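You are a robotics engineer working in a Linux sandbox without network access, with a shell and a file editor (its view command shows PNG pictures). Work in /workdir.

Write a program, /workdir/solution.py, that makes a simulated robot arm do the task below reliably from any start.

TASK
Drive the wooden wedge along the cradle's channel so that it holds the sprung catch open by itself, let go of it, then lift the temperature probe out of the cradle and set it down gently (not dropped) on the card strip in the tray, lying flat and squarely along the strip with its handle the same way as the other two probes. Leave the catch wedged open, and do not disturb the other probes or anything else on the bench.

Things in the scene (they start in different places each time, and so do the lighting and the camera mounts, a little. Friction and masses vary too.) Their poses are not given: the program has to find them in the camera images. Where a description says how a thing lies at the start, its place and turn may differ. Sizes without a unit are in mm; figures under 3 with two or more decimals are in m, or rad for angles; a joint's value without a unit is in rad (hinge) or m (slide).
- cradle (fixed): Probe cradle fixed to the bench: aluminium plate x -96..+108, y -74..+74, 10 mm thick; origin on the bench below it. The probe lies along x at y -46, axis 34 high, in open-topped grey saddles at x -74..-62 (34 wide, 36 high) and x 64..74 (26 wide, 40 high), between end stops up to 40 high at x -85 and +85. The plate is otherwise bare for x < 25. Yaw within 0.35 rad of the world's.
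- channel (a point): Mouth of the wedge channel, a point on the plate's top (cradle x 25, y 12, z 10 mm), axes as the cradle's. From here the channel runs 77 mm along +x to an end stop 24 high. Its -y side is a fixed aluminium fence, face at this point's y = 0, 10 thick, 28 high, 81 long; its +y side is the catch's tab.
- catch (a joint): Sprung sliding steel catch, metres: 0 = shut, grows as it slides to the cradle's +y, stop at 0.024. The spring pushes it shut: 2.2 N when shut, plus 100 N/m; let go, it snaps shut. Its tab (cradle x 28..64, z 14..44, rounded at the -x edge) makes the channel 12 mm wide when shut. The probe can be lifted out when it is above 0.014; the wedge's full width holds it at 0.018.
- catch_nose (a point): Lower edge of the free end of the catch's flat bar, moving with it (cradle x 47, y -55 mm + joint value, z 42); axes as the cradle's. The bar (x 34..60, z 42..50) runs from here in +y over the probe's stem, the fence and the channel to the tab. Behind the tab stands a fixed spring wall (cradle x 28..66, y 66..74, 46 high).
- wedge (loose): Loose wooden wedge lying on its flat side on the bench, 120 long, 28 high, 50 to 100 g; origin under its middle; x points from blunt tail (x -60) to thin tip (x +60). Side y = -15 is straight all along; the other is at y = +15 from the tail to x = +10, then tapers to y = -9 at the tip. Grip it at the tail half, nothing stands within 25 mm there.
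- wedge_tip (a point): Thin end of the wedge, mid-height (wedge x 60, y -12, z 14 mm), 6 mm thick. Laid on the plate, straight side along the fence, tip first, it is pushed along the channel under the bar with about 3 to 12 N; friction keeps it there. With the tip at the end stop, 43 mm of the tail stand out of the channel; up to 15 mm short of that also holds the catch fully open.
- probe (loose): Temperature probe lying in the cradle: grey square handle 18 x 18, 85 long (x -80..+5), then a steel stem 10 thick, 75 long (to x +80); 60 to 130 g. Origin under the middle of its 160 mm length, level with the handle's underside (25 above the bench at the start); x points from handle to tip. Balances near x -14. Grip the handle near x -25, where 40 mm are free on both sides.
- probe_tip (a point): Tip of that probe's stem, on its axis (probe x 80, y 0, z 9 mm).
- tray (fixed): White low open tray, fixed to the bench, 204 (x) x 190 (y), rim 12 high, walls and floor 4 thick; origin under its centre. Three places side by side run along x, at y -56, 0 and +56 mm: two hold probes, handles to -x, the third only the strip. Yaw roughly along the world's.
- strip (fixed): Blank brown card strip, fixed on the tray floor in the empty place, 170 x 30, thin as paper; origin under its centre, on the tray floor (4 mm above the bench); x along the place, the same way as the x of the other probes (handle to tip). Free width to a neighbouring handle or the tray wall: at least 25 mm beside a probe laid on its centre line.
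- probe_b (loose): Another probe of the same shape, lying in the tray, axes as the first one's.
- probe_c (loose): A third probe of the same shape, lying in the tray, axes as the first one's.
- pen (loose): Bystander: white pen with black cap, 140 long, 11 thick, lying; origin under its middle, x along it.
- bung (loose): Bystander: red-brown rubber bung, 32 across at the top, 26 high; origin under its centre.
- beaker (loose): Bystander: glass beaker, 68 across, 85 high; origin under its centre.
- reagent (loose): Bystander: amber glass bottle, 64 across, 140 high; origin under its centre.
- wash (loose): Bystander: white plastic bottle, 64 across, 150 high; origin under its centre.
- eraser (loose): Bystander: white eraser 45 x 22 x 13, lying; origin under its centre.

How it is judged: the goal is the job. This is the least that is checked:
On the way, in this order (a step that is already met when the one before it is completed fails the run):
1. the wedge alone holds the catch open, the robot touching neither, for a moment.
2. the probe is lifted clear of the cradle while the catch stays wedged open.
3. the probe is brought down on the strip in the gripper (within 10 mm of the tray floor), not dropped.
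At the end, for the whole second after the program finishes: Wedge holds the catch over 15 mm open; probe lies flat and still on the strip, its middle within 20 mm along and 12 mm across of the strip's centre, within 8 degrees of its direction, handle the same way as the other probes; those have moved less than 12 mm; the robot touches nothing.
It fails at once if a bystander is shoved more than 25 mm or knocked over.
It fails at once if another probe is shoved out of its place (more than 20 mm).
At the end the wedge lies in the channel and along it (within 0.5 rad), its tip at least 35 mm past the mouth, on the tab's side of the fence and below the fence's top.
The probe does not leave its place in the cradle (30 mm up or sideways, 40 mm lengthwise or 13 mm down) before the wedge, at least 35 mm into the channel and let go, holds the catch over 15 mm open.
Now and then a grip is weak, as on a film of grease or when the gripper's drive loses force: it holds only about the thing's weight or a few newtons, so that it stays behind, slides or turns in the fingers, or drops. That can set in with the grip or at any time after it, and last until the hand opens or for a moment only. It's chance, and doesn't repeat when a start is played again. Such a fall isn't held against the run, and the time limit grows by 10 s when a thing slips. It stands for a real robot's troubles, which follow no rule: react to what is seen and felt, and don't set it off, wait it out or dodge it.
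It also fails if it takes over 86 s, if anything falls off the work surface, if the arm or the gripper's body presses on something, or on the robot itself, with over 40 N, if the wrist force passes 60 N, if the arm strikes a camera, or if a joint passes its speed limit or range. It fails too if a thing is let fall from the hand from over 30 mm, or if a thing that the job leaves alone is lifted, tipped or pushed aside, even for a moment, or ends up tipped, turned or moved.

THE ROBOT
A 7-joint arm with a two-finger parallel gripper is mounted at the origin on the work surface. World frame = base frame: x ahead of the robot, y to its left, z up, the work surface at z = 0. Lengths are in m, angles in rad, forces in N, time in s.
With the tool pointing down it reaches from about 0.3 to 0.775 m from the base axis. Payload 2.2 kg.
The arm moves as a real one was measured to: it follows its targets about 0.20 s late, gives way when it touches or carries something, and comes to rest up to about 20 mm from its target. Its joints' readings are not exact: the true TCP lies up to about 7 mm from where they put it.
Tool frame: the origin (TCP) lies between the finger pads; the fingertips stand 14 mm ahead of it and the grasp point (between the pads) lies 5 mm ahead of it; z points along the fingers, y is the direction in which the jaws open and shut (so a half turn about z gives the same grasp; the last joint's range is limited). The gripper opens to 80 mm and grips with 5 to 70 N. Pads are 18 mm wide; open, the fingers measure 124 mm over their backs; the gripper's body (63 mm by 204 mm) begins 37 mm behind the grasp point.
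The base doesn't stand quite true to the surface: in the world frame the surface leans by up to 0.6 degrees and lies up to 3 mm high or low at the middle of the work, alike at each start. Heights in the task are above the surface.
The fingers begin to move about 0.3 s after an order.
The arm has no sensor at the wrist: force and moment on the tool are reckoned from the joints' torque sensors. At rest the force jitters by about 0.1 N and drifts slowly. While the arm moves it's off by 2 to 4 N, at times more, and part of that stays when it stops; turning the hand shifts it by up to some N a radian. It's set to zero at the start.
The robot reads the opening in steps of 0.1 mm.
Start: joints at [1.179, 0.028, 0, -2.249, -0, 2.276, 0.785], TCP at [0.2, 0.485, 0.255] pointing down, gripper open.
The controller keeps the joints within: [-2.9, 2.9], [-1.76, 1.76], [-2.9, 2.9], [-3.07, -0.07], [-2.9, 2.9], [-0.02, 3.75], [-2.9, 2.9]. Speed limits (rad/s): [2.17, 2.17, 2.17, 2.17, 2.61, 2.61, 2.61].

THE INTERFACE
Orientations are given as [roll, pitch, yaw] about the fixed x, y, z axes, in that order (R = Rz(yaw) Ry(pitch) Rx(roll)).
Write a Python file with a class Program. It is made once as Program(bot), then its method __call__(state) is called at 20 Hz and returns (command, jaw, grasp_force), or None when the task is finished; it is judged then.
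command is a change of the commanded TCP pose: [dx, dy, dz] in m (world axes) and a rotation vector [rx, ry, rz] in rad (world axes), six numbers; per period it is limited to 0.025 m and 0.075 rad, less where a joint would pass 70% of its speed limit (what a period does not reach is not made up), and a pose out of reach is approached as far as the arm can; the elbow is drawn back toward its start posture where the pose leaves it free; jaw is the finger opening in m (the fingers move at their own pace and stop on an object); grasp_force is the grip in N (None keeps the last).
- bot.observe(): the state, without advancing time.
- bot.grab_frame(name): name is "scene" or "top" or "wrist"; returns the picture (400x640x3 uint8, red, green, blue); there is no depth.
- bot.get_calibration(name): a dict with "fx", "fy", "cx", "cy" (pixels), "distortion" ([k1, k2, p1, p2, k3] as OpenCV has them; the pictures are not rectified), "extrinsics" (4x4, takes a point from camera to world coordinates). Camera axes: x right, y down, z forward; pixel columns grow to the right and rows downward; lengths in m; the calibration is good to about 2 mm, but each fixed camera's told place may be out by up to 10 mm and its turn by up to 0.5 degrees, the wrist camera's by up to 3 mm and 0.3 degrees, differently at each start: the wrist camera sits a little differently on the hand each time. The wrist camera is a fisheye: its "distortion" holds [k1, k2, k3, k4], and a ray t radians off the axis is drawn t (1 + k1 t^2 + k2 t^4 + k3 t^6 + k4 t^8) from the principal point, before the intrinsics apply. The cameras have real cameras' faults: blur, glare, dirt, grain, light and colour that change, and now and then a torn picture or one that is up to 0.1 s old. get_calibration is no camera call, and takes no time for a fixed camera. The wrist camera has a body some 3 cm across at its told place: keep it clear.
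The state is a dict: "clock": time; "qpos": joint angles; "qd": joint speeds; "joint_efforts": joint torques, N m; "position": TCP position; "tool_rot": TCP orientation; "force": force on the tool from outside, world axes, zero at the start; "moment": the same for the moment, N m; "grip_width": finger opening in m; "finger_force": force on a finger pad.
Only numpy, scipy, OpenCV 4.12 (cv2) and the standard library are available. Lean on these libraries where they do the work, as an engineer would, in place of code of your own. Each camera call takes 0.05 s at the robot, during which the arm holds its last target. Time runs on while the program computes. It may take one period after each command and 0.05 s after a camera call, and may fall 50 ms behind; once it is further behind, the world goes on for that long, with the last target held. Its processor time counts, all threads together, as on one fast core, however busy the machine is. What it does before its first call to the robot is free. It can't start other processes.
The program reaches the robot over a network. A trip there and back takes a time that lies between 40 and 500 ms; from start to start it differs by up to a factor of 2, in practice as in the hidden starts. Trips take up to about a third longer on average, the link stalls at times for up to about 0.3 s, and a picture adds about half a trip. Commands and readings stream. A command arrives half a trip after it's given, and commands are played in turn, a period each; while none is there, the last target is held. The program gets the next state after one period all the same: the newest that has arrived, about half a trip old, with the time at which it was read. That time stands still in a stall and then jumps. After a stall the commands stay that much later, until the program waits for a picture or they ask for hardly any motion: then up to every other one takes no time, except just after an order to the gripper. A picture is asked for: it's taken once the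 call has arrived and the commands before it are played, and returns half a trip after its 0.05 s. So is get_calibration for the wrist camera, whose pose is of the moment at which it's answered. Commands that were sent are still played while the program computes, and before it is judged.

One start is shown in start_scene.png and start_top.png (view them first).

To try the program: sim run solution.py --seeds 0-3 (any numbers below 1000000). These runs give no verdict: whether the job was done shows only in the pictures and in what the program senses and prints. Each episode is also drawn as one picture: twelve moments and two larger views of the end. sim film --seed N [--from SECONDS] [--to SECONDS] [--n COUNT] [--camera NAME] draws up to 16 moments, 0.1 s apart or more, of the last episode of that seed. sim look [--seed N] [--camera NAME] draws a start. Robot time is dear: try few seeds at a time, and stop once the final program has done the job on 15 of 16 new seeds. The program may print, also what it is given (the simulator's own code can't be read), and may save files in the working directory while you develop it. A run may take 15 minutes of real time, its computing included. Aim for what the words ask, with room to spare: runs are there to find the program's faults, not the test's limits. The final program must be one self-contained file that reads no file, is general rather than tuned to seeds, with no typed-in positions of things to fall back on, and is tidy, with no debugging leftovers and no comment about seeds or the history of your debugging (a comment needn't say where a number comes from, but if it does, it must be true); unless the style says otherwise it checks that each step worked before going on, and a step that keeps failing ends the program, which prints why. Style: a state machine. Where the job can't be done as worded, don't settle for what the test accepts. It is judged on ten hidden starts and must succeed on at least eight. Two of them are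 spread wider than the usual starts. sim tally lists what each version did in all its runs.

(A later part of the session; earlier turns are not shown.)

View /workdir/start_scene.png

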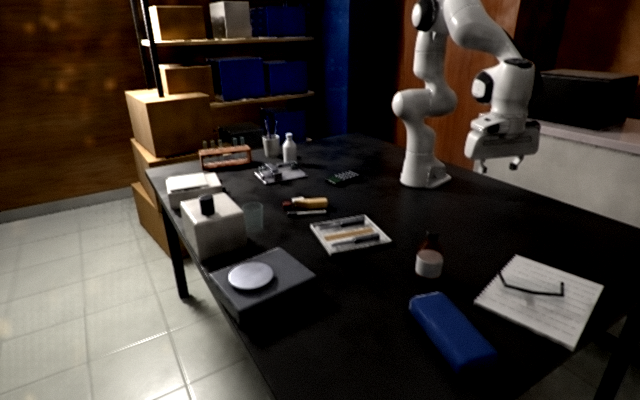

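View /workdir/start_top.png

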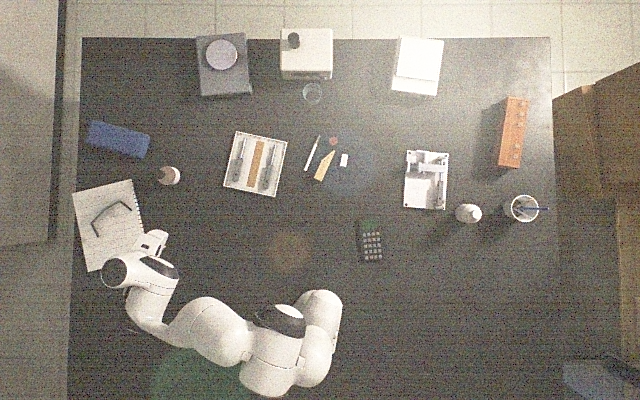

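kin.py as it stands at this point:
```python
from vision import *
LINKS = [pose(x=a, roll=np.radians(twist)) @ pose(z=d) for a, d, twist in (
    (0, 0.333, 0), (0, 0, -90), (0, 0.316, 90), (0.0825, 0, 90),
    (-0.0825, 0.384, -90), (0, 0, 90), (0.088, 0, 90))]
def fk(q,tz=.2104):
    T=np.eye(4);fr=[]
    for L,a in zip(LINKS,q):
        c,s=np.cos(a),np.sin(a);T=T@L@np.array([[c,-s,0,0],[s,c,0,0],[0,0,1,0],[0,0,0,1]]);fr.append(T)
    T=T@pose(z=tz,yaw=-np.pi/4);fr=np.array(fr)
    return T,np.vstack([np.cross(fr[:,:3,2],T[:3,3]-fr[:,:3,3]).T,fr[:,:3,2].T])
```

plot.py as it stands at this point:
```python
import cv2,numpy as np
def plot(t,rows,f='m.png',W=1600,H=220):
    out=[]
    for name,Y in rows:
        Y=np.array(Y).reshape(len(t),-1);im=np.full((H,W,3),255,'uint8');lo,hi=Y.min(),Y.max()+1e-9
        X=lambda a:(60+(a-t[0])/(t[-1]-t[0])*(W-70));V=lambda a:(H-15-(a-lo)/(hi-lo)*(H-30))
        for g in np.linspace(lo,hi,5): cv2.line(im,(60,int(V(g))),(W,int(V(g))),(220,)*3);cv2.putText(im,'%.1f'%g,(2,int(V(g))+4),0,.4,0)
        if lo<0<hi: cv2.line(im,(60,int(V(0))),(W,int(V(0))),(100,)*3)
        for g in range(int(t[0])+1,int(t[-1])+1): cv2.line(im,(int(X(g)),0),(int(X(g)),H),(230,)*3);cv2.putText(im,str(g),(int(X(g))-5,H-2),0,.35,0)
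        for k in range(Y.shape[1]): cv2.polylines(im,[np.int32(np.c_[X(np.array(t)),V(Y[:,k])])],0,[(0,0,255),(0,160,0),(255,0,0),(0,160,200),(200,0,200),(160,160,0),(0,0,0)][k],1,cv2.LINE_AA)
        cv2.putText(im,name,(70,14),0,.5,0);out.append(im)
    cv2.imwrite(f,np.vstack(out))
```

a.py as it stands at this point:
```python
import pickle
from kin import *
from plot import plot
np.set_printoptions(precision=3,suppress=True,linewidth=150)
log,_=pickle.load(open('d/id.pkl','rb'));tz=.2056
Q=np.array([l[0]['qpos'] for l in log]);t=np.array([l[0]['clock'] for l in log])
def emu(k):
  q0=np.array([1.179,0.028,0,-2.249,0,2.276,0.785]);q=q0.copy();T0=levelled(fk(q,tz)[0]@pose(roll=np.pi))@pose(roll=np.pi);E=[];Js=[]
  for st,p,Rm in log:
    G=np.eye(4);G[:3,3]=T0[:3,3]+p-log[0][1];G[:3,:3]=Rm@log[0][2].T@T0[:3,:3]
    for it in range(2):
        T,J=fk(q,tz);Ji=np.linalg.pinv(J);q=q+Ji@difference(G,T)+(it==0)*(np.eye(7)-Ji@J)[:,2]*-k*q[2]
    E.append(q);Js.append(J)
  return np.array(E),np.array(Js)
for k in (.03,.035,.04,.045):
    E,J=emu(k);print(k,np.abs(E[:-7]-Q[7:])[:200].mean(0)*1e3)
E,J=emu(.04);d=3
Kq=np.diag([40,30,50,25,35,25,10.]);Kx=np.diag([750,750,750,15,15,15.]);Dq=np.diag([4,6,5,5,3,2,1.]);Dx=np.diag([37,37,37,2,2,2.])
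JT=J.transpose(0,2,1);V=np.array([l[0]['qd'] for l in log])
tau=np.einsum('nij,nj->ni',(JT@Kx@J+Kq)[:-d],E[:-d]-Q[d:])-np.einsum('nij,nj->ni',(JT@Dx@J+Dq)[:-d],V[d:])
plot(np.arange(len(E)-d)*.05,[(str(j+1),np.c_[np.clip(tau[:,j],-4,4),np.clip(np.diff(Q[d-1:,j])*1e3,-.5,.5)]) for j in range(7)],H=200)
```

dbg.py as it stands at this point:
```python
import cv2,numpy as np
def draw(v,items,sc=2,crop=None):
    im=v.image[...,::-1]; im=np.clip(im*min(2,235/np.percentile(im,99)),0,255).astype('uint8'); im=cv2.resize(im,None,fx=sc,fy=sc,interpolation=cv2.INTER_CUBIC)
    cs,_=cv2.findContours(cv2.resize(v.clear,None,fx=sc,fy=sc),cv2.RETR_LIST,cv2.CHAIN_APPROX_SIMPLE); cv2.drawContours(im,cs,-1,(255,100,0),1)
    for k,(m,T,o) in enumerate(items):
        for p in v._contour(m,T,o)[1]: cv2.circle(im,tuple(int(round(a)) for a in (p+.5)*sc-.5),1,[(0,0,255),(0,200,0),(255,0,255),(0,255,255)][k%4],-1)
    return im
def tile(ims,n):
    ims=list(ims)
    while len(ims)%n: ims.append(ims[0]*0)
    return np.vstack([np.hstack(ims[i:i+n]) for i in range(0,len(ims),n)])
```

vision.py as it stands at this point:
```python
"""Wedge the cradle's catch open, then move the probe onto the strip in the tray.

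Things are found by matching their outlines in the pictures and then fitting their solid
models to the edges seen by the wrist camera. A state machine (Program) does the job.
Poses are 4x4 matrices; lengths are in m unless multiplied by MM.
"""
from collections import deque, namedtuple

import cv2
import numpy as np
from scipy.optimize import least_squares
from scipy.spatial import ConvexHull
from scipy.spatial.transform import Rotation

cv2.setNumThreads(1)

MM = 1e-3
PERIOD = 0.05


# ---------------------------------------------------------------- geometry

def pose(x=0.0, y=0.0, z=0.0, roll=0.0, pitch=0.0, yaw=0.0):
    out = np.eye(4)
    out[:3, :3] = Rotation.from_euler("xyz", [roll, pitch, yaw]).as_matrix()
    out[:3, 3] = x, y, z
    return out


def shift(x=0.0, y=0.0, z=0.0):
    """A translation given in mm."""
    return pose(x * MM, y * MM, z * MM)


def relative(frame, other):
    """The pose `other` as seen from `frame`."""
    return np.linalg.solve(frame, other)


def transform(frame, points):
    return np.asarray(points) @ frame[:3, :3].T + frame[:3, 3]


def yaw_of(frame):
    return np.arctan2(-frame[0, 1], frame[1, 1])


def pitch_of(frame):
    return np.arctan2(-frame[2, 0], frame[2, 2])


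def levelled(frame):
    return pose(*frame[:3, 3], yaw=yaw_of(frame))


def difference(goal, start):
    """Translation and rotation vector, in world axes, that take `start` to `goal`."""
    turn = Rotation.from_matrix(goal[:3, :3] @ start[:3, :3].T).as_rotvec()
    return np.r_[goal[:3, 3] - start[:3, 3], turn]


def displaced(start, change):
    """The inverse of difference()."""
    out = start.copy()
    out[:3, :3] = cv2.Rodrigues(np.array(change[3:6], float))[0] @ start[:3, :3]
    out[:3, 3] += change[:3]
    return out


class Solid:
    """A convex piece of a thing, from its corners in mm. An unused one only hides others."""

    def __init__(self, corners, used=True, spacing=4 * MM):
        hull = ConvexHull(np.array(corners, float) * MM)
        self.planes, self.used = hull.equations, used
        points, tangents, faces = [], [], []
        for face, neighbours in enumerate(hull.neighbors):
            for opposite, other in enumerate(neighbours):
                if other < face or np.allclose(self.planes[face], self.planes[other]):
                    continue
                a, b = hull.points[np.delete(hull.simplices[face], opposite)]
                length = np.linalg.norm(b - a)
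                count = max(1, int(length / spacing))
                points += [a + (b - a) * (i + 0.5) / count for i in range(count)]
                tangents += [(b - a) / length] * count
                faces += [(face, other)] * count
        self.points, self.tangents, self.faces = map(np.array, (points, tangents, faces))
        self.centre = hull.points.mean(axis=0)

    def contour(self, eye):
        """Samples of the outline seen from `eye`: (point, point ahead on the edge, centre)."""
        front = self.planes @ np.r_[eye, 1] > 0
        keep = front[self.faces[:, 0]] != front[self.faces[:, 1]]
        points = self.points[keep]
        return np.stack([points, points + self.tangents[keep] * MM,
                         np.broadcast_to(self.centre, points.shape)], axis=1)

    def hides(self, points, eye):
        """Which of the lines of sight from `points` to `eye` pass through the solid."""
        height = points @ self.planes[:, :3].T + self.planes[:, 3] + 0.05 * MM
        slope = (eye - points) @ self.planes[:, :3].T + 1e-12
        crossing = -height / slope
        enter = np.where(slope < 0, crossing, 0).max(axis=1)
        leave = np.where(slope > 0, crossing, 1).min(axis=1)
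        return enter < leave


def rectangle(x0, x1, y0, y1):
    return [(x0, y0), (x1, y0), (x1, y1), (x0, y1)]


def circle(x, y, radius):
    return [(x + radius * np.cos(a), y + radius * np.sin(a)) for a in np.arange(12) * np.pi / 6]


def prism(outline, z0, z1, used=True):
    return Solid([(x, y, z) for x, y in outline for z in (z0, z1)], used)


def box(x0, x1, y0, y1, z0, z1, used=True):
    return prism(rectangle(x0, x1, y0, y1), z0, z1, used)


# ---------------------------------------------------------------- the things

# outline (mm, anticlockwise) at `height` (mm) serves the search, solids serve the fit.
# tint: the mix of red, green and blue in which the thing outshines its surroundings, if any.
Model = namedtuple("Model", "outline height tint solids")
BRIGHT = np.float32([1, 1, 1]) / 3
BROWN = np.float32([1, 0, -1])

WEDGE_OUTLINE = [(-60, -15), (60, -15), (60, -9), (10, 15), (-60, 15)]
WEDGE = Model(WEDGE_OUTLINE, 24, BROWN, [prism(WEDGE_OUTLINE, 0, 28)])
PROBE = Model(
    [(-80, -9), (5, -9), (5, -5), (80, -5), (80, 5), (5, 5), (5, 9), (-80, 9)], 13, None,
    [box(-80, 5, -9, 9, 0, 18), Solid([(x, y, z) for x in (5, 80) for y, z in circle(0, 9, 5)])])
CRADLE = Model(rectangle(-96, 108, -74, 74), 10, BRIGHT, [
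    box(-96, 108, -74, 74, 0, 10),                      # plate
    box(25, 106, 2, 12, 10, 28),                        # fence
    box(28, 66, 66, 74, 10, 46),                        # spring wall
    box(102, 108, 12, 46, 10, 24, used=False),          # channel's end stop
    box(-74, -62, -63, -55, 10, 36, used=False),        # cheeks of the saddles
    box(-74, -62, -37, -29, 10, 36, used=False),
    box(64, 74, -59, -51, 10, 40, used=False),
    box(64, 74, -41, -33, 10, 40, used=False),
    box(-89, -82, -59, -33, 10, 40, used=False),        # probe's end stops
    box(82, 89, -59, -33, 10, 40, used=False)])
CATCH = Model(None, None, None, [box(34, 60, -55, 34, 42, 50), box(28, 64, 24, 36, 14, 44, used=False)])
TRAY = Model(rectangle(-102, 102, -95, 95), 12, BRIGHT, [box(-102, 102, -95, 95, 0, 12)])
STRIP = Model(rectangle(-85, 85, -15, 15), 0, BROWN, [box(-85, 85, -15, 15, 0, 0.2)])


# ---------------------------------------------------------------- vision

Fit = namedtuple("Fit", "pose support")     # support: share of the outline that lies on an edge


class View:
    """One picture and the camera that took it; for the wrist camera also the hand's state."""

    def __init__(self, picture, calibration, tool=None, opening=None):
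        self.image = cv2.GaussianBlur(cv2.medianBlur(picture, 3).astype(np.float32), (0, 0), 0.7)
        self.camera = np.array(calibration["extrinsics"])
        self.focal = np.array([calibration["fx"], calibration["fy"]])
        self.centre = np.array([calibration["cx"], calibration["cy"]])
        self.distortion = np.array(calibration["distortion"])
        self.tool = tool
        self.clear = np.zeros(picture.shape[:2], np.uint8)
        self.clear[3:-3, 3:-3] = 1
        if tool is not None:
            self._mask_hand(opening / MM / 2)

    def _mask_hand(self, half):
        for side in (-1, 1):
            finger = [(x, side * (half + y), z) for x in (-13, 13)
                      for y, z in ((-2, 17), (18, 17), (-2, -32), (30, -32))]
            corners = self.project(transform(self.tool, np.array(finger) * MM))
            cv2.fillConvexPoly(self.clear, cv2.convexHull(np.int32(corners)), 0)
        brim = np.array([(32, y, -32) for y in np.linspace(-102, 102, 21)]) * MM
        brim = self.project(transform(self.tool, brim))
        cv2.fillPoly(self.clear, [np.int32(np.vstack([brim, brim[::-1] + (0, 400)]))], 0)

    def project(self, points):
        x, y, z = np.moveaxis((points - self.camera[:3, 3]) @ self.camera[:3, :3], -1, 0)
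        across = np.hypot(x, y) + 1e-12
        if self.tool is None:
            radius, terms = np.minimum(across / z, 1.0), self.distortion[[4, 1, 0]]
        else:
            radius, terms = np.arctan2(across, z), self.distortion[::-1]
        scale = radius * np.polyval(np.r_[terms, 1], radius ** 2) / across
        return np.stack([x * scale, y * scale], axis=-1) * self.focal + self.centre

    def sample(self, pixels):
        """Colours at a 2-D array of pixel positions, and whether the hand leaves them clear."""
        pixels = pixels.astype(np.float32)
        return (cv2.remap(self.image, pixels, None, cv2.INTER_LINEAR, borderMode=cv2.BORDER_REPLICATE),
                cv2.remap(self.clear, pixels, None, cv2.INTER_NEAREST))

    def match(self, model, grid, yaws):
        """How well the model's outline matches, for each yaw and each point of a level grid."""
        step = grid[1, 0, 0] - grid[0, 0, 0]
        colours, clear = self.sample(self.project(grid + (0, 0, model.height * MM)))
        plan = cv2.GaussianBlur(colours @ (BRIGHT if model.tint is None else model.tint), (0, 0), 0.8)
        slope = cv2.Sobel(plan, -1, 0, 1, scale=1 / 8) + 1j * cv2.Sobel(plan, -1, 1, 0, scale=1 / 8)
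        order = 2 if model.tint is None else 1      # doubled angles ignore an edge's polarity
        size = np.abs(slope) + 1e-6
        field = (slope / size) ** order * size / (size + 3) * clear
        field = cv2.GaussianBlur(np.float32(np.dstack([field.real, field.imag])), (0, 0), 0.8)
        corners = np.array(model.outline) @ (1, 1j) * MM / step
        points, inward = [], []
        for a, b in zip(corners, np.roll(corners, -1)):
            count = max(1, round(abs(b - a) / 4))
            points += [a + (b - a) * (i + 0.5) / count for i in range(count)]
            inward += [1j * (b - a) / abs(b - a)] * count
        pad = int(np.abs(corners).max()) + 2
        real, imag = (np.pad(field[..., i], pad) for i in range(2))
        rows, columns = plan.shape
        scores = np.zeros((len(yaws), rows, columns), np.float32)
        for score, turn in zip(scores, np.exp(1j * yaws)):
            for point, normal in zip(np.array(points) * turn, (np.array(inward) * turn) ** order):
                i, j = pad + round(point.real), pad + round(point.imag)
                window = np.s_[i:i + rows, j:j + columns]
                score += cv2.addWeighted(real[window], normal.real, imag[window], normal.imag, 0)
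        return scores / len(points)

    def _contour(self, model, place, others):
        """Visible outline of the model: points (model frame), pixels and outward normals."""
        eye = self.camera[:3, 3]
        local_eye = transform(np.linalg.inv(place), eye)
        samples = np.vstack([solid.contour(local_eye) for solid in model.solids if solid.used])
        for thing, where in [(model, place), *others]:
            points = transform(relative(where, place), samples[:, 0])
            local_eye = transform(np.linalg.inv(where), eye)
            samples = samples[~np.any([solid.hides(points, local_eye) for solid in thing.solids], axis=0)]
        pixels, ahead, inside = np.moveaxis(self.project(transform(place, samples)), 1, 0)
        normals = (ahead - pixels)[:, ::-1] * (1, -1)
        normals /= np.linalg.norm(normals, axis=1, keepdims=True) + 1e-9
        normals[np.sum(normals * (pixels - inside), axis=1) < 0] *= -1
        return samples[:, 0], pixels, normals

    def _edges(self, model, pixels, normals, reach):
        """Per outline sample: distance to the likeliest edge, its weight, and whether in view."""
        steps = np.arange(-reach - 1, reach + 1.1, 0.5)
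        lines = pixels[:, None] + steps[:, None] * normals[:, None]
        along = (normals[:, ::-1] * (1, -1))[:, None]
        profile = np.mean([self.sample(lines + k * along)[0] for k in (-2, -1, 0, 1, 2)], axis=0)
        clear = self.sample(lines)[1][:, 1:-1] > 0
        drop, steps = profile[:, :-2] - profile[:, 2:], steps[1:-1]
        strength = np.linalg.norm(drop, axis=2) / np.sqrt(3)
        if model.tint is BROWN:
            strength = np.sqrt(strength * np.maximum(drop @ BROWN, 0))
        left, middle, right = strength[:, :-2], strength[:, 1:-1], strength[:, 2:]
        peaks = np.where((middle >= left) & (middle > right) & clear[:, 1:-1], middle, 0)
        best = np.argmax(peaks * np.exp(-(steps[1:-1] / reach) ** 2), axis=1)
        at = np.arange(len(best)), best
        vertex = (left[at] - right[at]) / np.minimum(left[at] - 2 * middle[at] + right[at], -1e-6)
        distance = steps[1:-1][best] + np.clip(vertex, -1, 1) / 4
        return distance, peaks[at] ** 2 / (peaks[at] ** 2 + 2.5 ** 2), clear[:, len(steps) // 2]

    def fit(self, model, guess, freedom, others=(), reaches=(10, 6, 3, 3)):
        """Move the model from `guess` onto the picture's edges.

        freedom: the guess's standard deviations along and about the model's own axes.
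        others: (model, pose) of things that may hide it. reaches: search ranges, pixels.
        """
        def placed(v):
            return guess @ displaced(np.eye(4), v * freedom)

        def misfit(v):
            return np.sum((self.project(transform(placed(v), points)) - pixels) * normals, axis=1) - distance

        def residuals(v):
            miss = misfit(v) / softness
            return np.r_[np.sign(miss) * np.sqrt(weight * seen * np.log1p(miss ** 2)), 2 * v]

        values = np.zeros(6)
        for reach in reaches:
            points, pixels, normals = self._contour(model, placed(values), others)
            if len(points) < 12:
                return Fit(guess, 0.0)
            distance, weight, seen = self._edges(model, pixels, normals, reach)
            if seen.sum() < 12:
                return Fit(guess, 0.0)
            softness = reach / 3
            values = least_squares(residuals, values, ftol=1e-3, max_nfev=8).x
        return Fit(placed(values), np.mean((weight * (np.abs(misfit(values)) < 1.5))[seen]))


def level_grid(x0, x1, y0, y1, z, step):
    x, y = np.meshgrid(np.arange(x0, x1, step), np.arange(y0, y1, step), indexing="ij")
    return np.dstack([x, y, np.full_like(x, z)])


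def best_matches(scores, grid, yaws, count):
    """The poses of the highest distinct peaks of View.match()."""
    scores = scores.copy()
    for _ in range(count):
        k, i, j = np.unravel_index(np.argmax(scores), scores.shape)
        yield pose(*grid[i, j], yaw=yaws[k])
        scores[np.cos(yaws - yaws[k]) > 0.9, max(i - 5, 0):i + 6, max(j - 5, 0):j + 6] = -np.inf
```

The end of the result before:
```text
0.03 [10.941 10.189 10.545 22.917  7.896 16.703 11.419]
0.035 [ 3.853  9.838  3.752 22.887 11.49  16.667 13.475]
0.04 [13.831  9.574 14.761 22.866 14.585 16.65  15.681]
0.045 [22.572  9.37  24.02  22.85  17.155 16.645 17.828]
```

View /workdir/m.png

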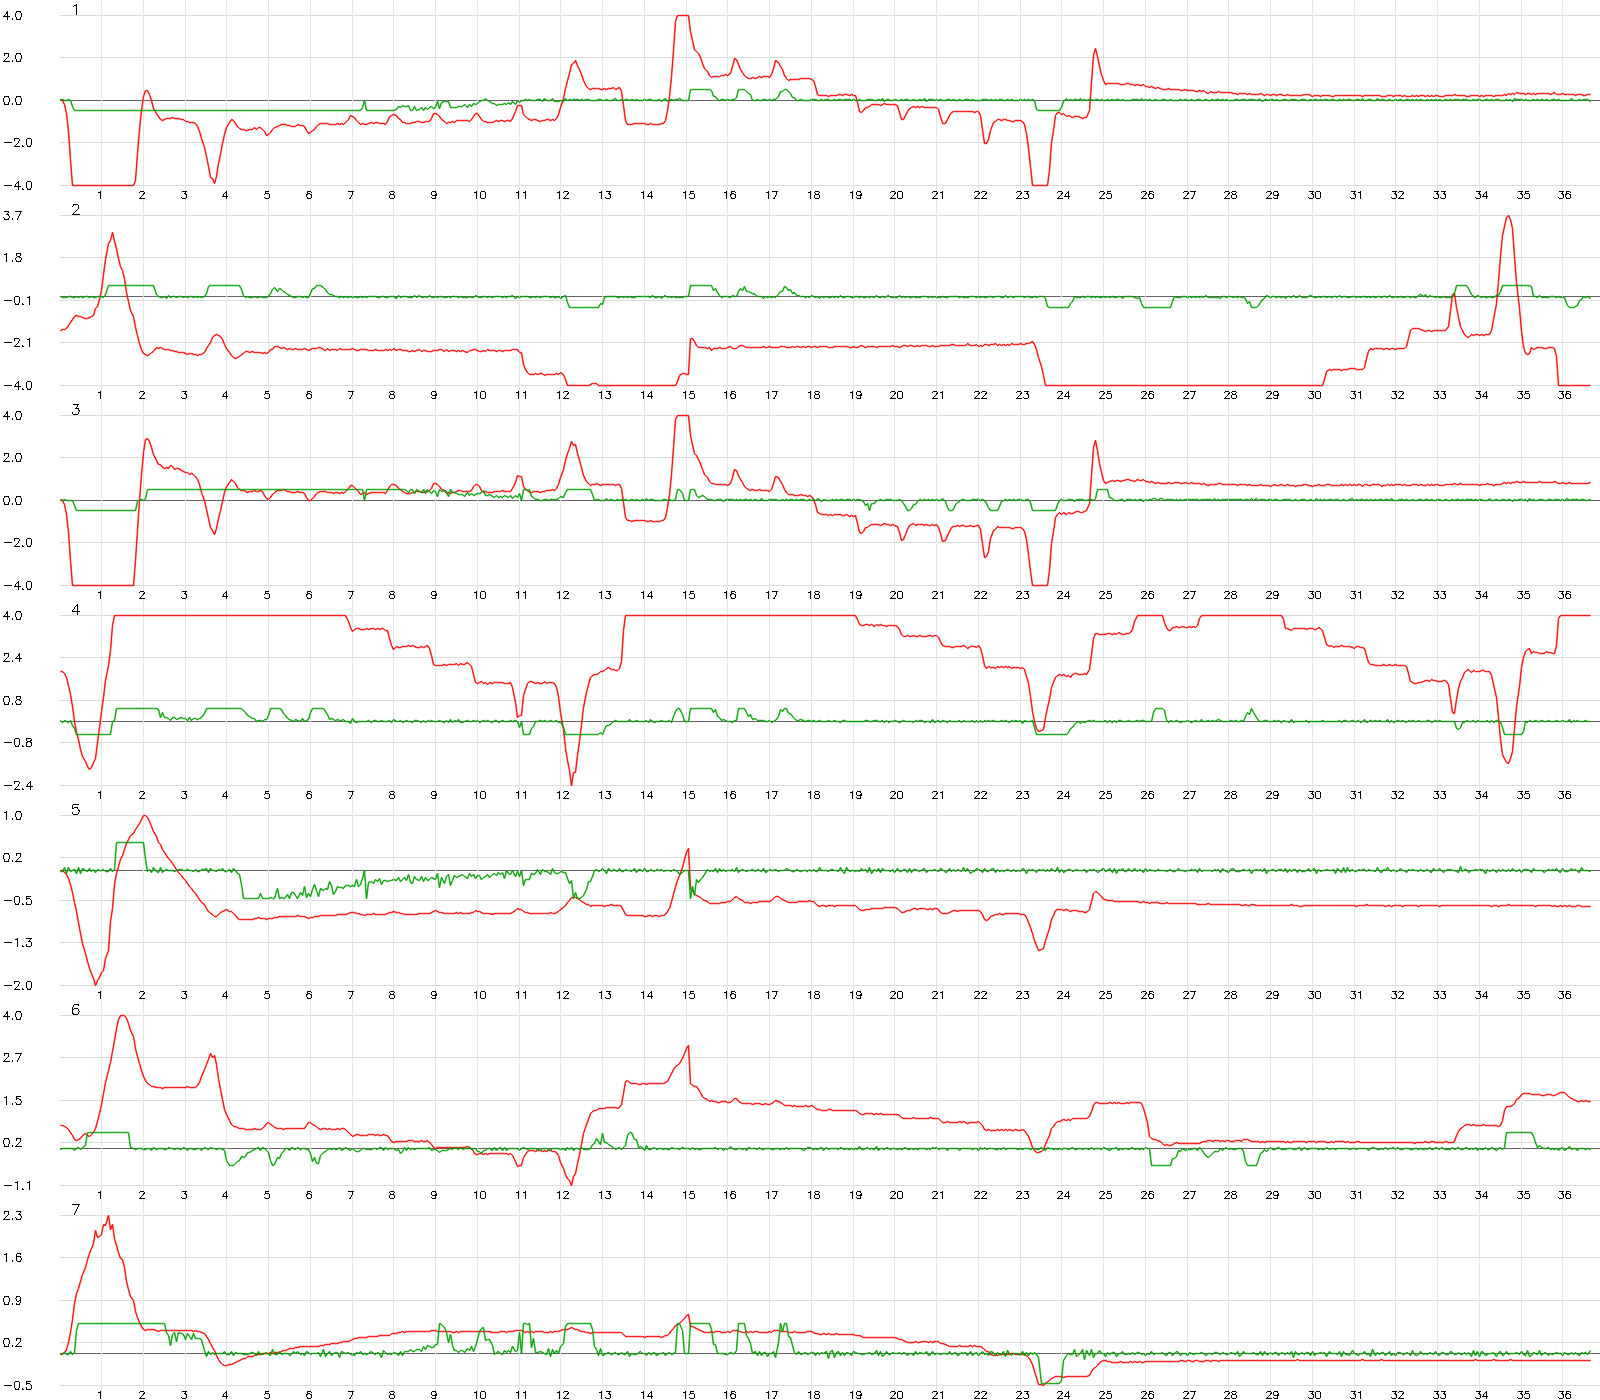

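```bash
cd /workdir; cat > fitarm.py <<'E'
import pickle
from kin import *
from plot import plot
np.set_printoptions(precision=3,suppress=True,linewidth=150)
tz=.2056
def emu(log,k):
  q0=np.array([1.179,0.028,0,-2.249,0,2.276,0.785]);q=q0.copy();T0=levelled(fk(q,tz)[0]@pose(roll=np.pi))@pose(roll=np.pi);T0[:3,3]=.2,.485,.255;E=[];Js=[];Gs=[]
  for st,p,Rm in log:
    G=np.eye(4);G[:3,3]=T0[:3,3]+p-log[0][1];G[:3,:3]=Rm@log[0][2].T@T0[:3,:3]
    for it in range(2):
        T,J=fk(q,tz);Ji=np.linalg.pinv(J);q=q+Ji@difference(G,T)+(it==0)*(np.eye(7)-Ji@J)[:,2]*-k*q[2]
    E.append(q);Js.append(J);Gs.append(G)
  return np.array(E),np.array(Js),Gs
data=[]
for f,d in(('d/id.pkl',5),('d/s_383.pkl',4)):
    log=pickle.load(open(f,'rb'))[0];E,J,G=emu(log,.034)
    err=np.array([difference(pose(*l[0]['position'],*l[0]['tool_rot']),g) for l,g in zip(log[d:],G)])
    sp=np.r_[0,np.linalg.norm(np.diff([g[:3,3] for g in G],axis=0),axis=1)];w=np.convolve(sp,np.ones(12))[:len(err)]<.005
    data.append((E[:-d],J[:-d],err,w,log[0][0]['qpos']))
def mats(J,p):
    JT=np.swapaxes(J,-1,-2)
    return JT@np.diag([p[7]*500]*3+[p[8]*15]*3)@J+np.diag([40,30,50,25,35,25,10.]),(JT@np.diag([37*p[10]]*3+[2]*3)@J+np.diag([4,6,5,5,3,2,1.])*p[11])
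def step(q,v,e,K,D,ext,f):
    A=D+.05*K;b=K@(e-q)+ext
    for it in range(8):
        for j in range(7):
            r=b[j]-A[j]@v+A[j,j]*v[j];v[j]=(r-max(-f[j],min(f[j],r)))/A[j,j]
    return q+.05*v
def sim(p,E,J,q):
    K,D=mats(J,p);v=np.zeros(7);out=[]
    for i in range(len(E)):
        q=step(q,v,E[i],K[i],D[i],-J[i,2]*p[9]+np.array([0,p[12],0,p[13],0,0,0]),p[:7]);out.append(J[i]@(q-E[i]))
    return np.array(out)
S=np.array([1e3]*3+[200]*3)
def res(p): return np.concatenate([((sim(p,E,J,q)-err)*S)[w].ravel() for E,J,err,w,q in data])
if __name__=='__main__':
    r=least_squares(res,[1,1.1,.85,1.3,.8,.6,.38,1.2,1,3,1.5,1.2,.1,.1],diff_step=.02,max_nfev=20,loss='soft_l1');print(list(r.x.round(3)),r.fun.std())
    m=np.vstack([sim(r.x,d[0],d[1],d[4]) for d in data]);e=np.vstack([d[2] for d in data])
    plot(np.arange(len(m))*.05,[(str(i),np.clip(np.c_[m[:,i],e[:,i]]*S[i],-12,12)) for i in range(6)])
E
time OMP_NUM_THREADS=1 python3 fitarm.py
```

View /workdir/m.png

```text
[np.float64(0.627), np.float64(0.994), np.float64(0.611), np.float64(0.794), np.float64(0.723), np.float64(0.716), np.float64(0.312), np.float64(0.778), np.float64(0.742), np.float64(4.872), np.float64(1.255), np.float64(-0.033), np.float64(-0.667), np.float64(0.353)] 0.4099426044347889

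real	0m19.768s
user	0m19.698s
sys	0m0.047s
```

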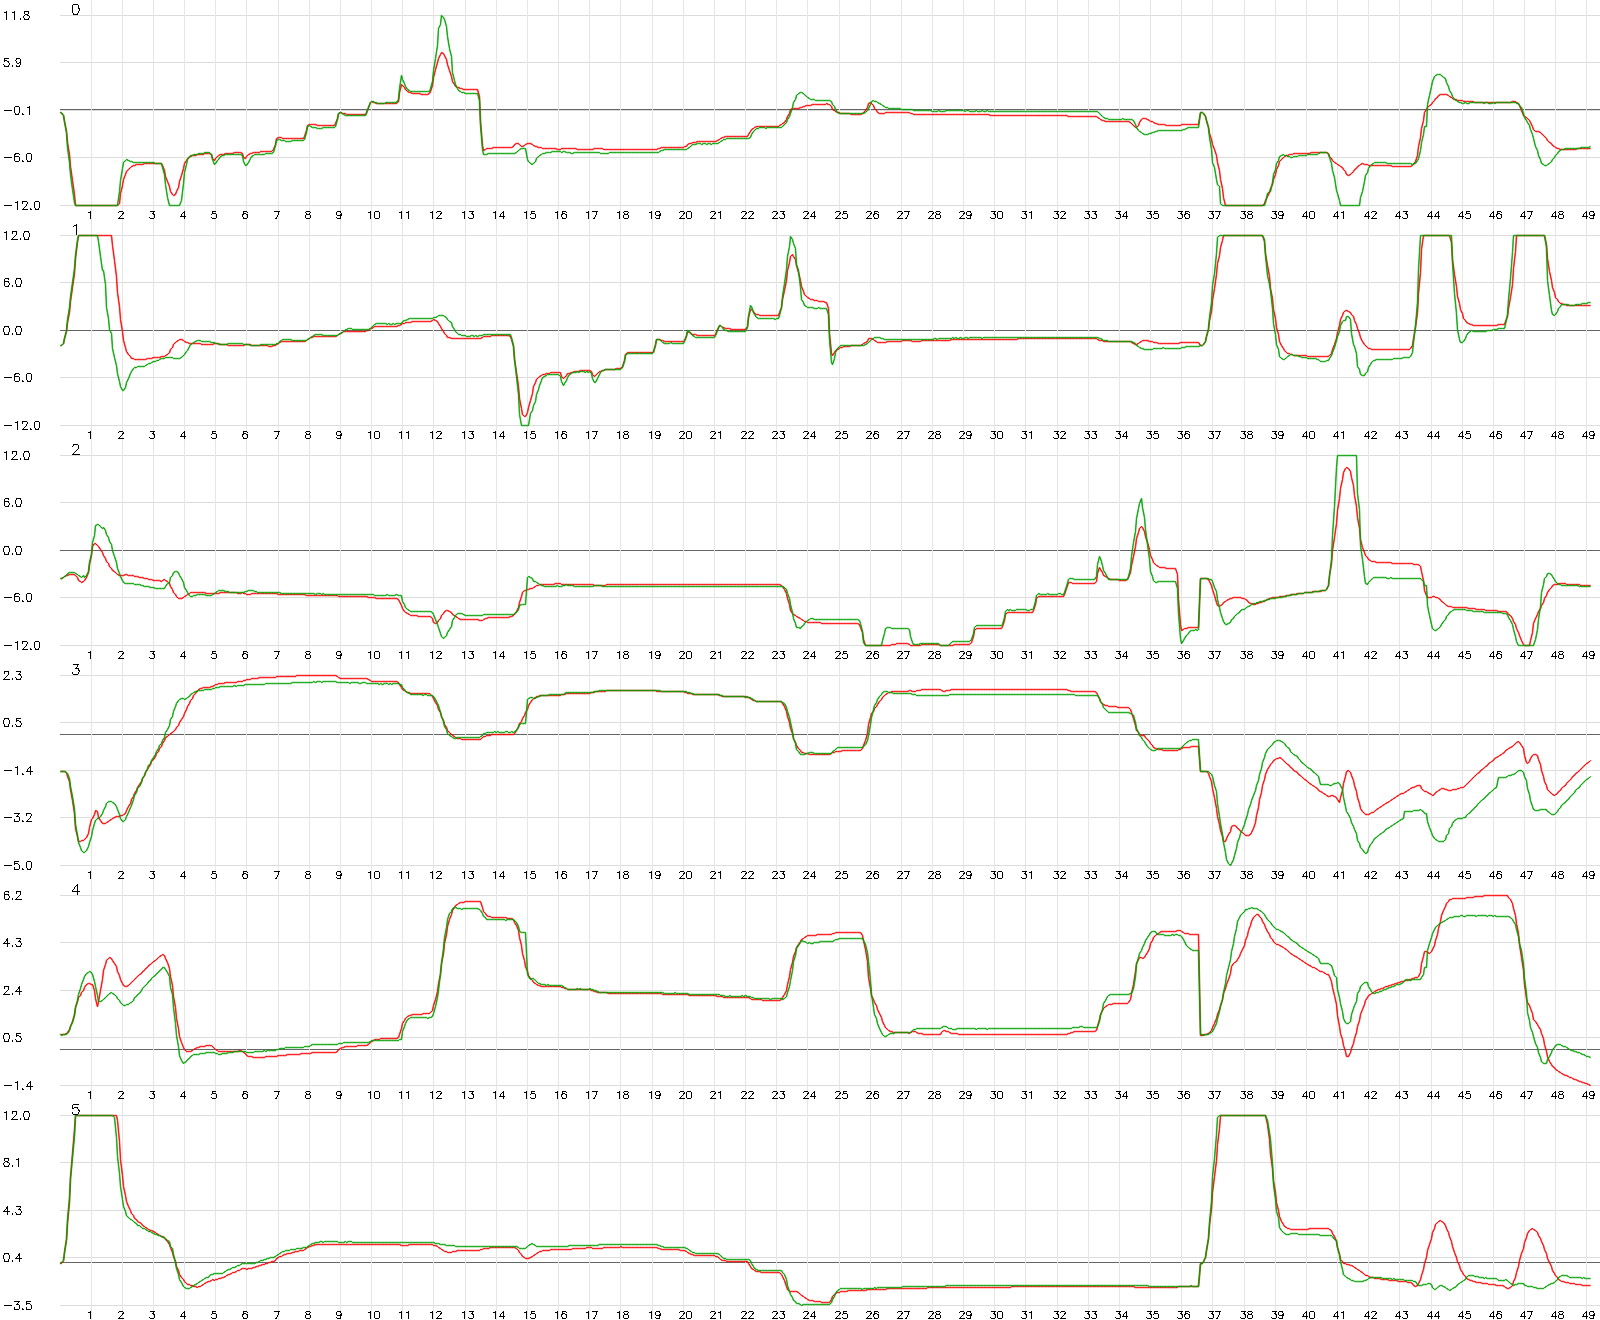

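```bash
cd /workdir; cat > arm.py <<'E'


# ---------------------------------------------------------------- the arm

# Link frames of the 7-joint arm, and its springs and dry friction as fitted to logged motion.
LINKS = [pose(x=a, roll=np.radians(twist)) @ pose(z=d) for a, d, twist in (
    (0, 0.333, 0), (0, 0, -90), (0, 0.316, 90), (0.0825, 0, 90),
    (-0.0825, 0.384, -90), (0, 0, 90), (0.088, 0, 90))]
JOINT_STIFFNESS = np.diag([40, 30, 50, 25, 35, 25, 10])
TOOL_STIFFNESS = np.diag([390, 390, 390, 11, 11, 11])
JOINT_FRICTION = np.array([0.63, 0.99, 0.61, 0.79, 0.72, 0.72, 0.31])
LEVER = np.array([1, 1, 1, 0.12, 0.12, 0.12])       # makes turns comparable with distances


class Arm:
    """Makes the soft, sticky and late arm follow a reference pose.

    The methods that move it are generators of commands, one per period.
    """

    def __init__(self, state, trip):
        self.trip = trip
        self.clock = None
        self.forces = deque(maxlen=4)
        self.sense(state)
        self.reference = self.command = self.tool
        self.recent = deque([self.reference], maxlen=round((trip + 0.35) / PERIOD))
        self.bias = np.zeros(6)         # integral of the tracking error
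        self.push = np.zeros(3)         # force that the tool is to exert
        self.jaw, self.grip = state["grip_width"], 20.0

    def sense(self, state):
        self.fresh, self.clock = state["clock"] != self.clock, state["clock"]
        self.joints, self.opening = state["qpos"], state["grip_width"]
        self.tool = pose(*state["position"], *state["tool_rot"])
        self.forces.append(state["force"])
        self.force = np.mean(self.forces, axis=0)
        frame, columns = np.eye(4), []
        for link, angle in zip(LINKS, self.joints):
            frame = frame @ link @ pose(yaw=angle)
            columns.append(np.r_[np.cross(frame[:3, 2], self.tool[:3, 3] - frame[:3, 3]), frame[:3, 2]])
        self.jacobian = np.transpose(columns)
        self.speed = np.linalg.norm(self.jacobian @ state["qd"] * LEVER)

    def error(self, free=()):
        """Distance to the stretch of path still being played, except along the `free` axes."""
        error = difference(self.reference, self.tool) * LEVER
        stretch = difference(self.reference, self.recent[0]) * LEVER
        error -= stretch * np.clip(error @ stretch / (stretch @ stretch + 1e-12), 0, 1)
        for axis in free:
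            error[:3] -= axis * (error[:3] @ axis)
        return error / LEVER

    def track(self, reference, free=()):
        """One period's command. Along the `free` axes the arm is left to give way."""
        velocity = difference(reference, self.reference) / PERIOD
        self.reference = reference
        self.recent.append(reference)
        error = self.error(free)
        pending = np.linalg.norm(difference(reference, self.recent[0]) * LEVER)
        if self.fresh:
            gain = 0.8 / (self.trip + 0.25) / (1 + (pending / 0.03) ** 2)
            self.bias += gain * PERIOD * np.clip(error, -0.004 / LEVER, 0.004 / LEVER)
            self.bias = np.clip(self.bias, -0.015 / LEVER, 0.015 / LEVER)
        jacobian, inverse = self.jacobian, np.linalg.pinv(self.jacobian)
        elbow_drift = -0.68 * self.joints[2] * (np.eye(7) - inverse @ jacobian)[:, 2]
        heading = np.clip((inverse @ (velocity + 2 * error) + elbow_drift) / 0.003, -1, 1)
        torque = 0.85 * JOINT_FRICTION * heading + jacobian[:3].T @ self.push
        lead = jacobian @ np.linalg.solve(jacobian.T @ TOOL_STIFFNESS @ jacobian + JOINT_STIFFNESS, torque)
        change = difference(displaced(reference, self.bias + lead), self.command)
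        change /= max(1, np.linalg.norm(change[:3]) / 0.024, np.linalg.norm(change[3:]) / 0.07,
                      np.abs(inverse @ change).max() / 0.065)
        self.command = displaced(self.command, change)
        return change, self.jaw, self.grip

    def move(self, goal, speed=0.22, free=(), until=lambda: False):
        """Go smoothly and straight at a mean `speed`; returns False if `until` cut it short."""
        start, change = self.reference, difference(goal, self.reference)
        distance = max(np.linalg.norm(change[:3]), 0.3 * np.linalg.norm(change[3:]))
        count = int(max(distance / speed, 2.4 * np.sqrt(distance)) / PERIOD) + 1
        for share in (1 - np.cos(np.linspace(0, np.pi, count + 1)[1:])) / 2:
            if until():
                return False
            yield self.track(displaced(start, change * share), free)
        return True

    def hold(self, seconds, free=()):
        for _ in range(round(seconds / PERIOD)):
            yield self.track(self.reference, free)

    def settle(self, tolerance, patience=2.0):
        """Wait until the tool rests at the reference; returns whether it got there."""
        for _ in range(round(patience / PERIOD)):
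            miss = np.linalg.norm(difference(self.reference, self.tool) * LEVER)
            if miss < tolerance and self.speed < 0.008:
                return True
            yield self.track(self.reference)
        return False
E
cat > simarm.py <<'E'
from fitarm import *
exec(open('arm.py').read())
import sys
p=np.array([.627,.994,.611,.794,.723,.716,.312,.778,.742,4.87,1.5,.3,-.667,.353]);p[:7]*=float(sys.argv[1])
q=data[0][4].copy();qt=np.array([1.179,0.028,0,-2.249,0,2.276,0.785]);v=np.zeros(7);G=fk(qt,tz)[0]
def st(i):
    T=fk(q,tz)[0];return dict(clock=i,qpos=q.copy(),qd=v.copy(),position=T[:3,3],tool_rot=Rotation.from_matrix(T[:3,:3]).as_euler('xyz'),force=np.zeros(3),grip_width=.08)
a=Arm(st(0),.22);D=pose(roll=np.pi)
def run():
    for g,s in[(pose(.5,0,.3),.22),(pose(.5,-.05,.12,yaw=.3),.22),(pose(.5,-.05,.02,yaw=.3),.08),(pose(.5,-.05,.19,yaw=.3),.15),(pose(.45,.25,.19),.22),(pose(.45,.25,.04),.15),(pose(.451,.248,.037),.02),(pose(.53,.248,.037),.03)]:
        yield from a.move(g@D,s);t=a.clock;r=yield from a.settle(.001,3);print(r,(a.clock-t)*.05)
buf=deque([st(0)]*6,6);L=[]
for i,(c,_,_) in enumerate(run()):
    G=displaced(G,c)
    for it in range(2):
        T,J=fk(qt,tz);Ji=np.linalg.pinv(J);qt=qt+Ji@difference(G,T)+(it==0)*(np.eye(7)-Ji@J)[:,2]*-.034*qt[2]
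    K,Dm=mats(J,p);q=step(q,v,qt,K,Dm,-J[2]*p[9]+np.array([0,p[12],0,p[13],0,0,0]),p[:7]);buf.append(st(i+1));a.sense(buf[0]);L.append(np.r_[a.error()*LEVER*1e3,a.bias*LEVER*1e3,a.reference[:3,3]])
L=np.array(L);plot(np.arange(len(L))*.05,[('e',np.clip(L[:,:3],-5,5)),('er',L[:,3:6]),('b',L[:,6:12]),('r',L[:,12:]*1e3)])
E
for k in 1.15 .9 1; do python3 simarm.py $k | tr '\n' ' '; echo; done
python3 - <<'E'
s=open('vision.py').read()
s=s.replace("for x in (-13, 13)","for x in (-11, 11)").replace("((-2, 17), (18, 17), (-2, -32), (30, -32))","((-2, 15), (16, 15), (-2, -32), (28, -32))").replace("(32, y, -32)","(19, y, -32)")
s=s.replace("strength = np.sqrt(strength * np.maximum(drop @ BROWN, 0))","strength = np.maximum(strength + drop @ BROWN, 0)")
open('vision.py','w').write(s)
E
cat > a.py <<'E'
import pickle,glob,time
from vision import *
from dbg import *
np.set_printoptions(precision=4,suppress=True,linewidth=150)
ims=[];orth=[]
for f,k,g in(('383',6,pose(.465,.149,0,yaw=-.311)),('383',5,pose(.465,.149,0,yaw=-.311)),('580',8,None)):
    n,im,c,o=pickle.load(open(f'd/s_{f}.pkl','rb'))[1][k];v=View(im,c,pose(*o['position'],*o['tool_rot']),o['grip_width'])
    if g is None: G=level_grid(.3,.7,-.5,-.1,0,.003);y=np.arange(-.5,.5,.04);g=next(best_matches(v.match(CRADLE,G,y),G,y,1))
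    F=v.fit(CRADLE,g,np.array([.01,.01,.005,.01,.01,.1]),[(CATCH,g),(PROBE,g@shift(0,-46,25))]);g=F.pose;print(difference(g,np.eye(4)),F.support)
    P=v.fit(PROBE,g@shift(0,-46,25),np.array([.002,.001,.001,.001,.001,.01]),[(CATCH,g),(CRADLE,g)],(4,3));print(relative(g,P.pose)[:3,3],P.support)
    d=draw(v,[(CRADLE,g,[(CATCH,g),(PROBE,P.pose)]),(CATCH,g,()),(PROBE,P.pose,[(CATCH,g)])],2);ims.append(d[:640,440:1080])
    G=level_grid(-.128,.1279,-.128,.1279,.01,.0004);orth.append(np.uint8(v.sample(v.project(transform(g,G)))[0][::-1,::-1,::-1]))
cv2.imwrite('m2.png',tile(ims+orth,3))
E
python3 a.py
```

View /workdir/m.png

View /workdir/m2.png

```text
True 1.05 True 2.9000000000000004 True 2.8000000000000003 True 1.0 True 2.1 False 3.0 True 1.0 True 0.8500000000000001 
True 1.05 True 2.0500000000000003 True 1.9500000000000002 True 1.9500000000000002 True 1.7000000000000002 True 2.0500000000000003 True 0.75 True 0.65 
True 1.05 True 2.6 True 2.2 True 0.9500000000000001 True 1.85 True 2.5 True 0.9 True 0.75 
[ 0.4587  0.1505  0.0013 -0.0081 -0.0132 -0.3028] 0.8662106774375331
[-0.0001 -0.0464  0.0251] 0.5640175634908211
[ 0.4614  0.1477  0.0031 -0.0047 -0.009  -0.3116] 0.9074497008465106
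[ 0.0018 -0.0473  0.0254] 0.5871566071035057
[ 0.4716 -0.3162  0.0042 -0.0092 -0.0042  0.3025] 0.8551966302163724
[ 0.0006 -0.0457  0.0247] 0.6101959055251777
```

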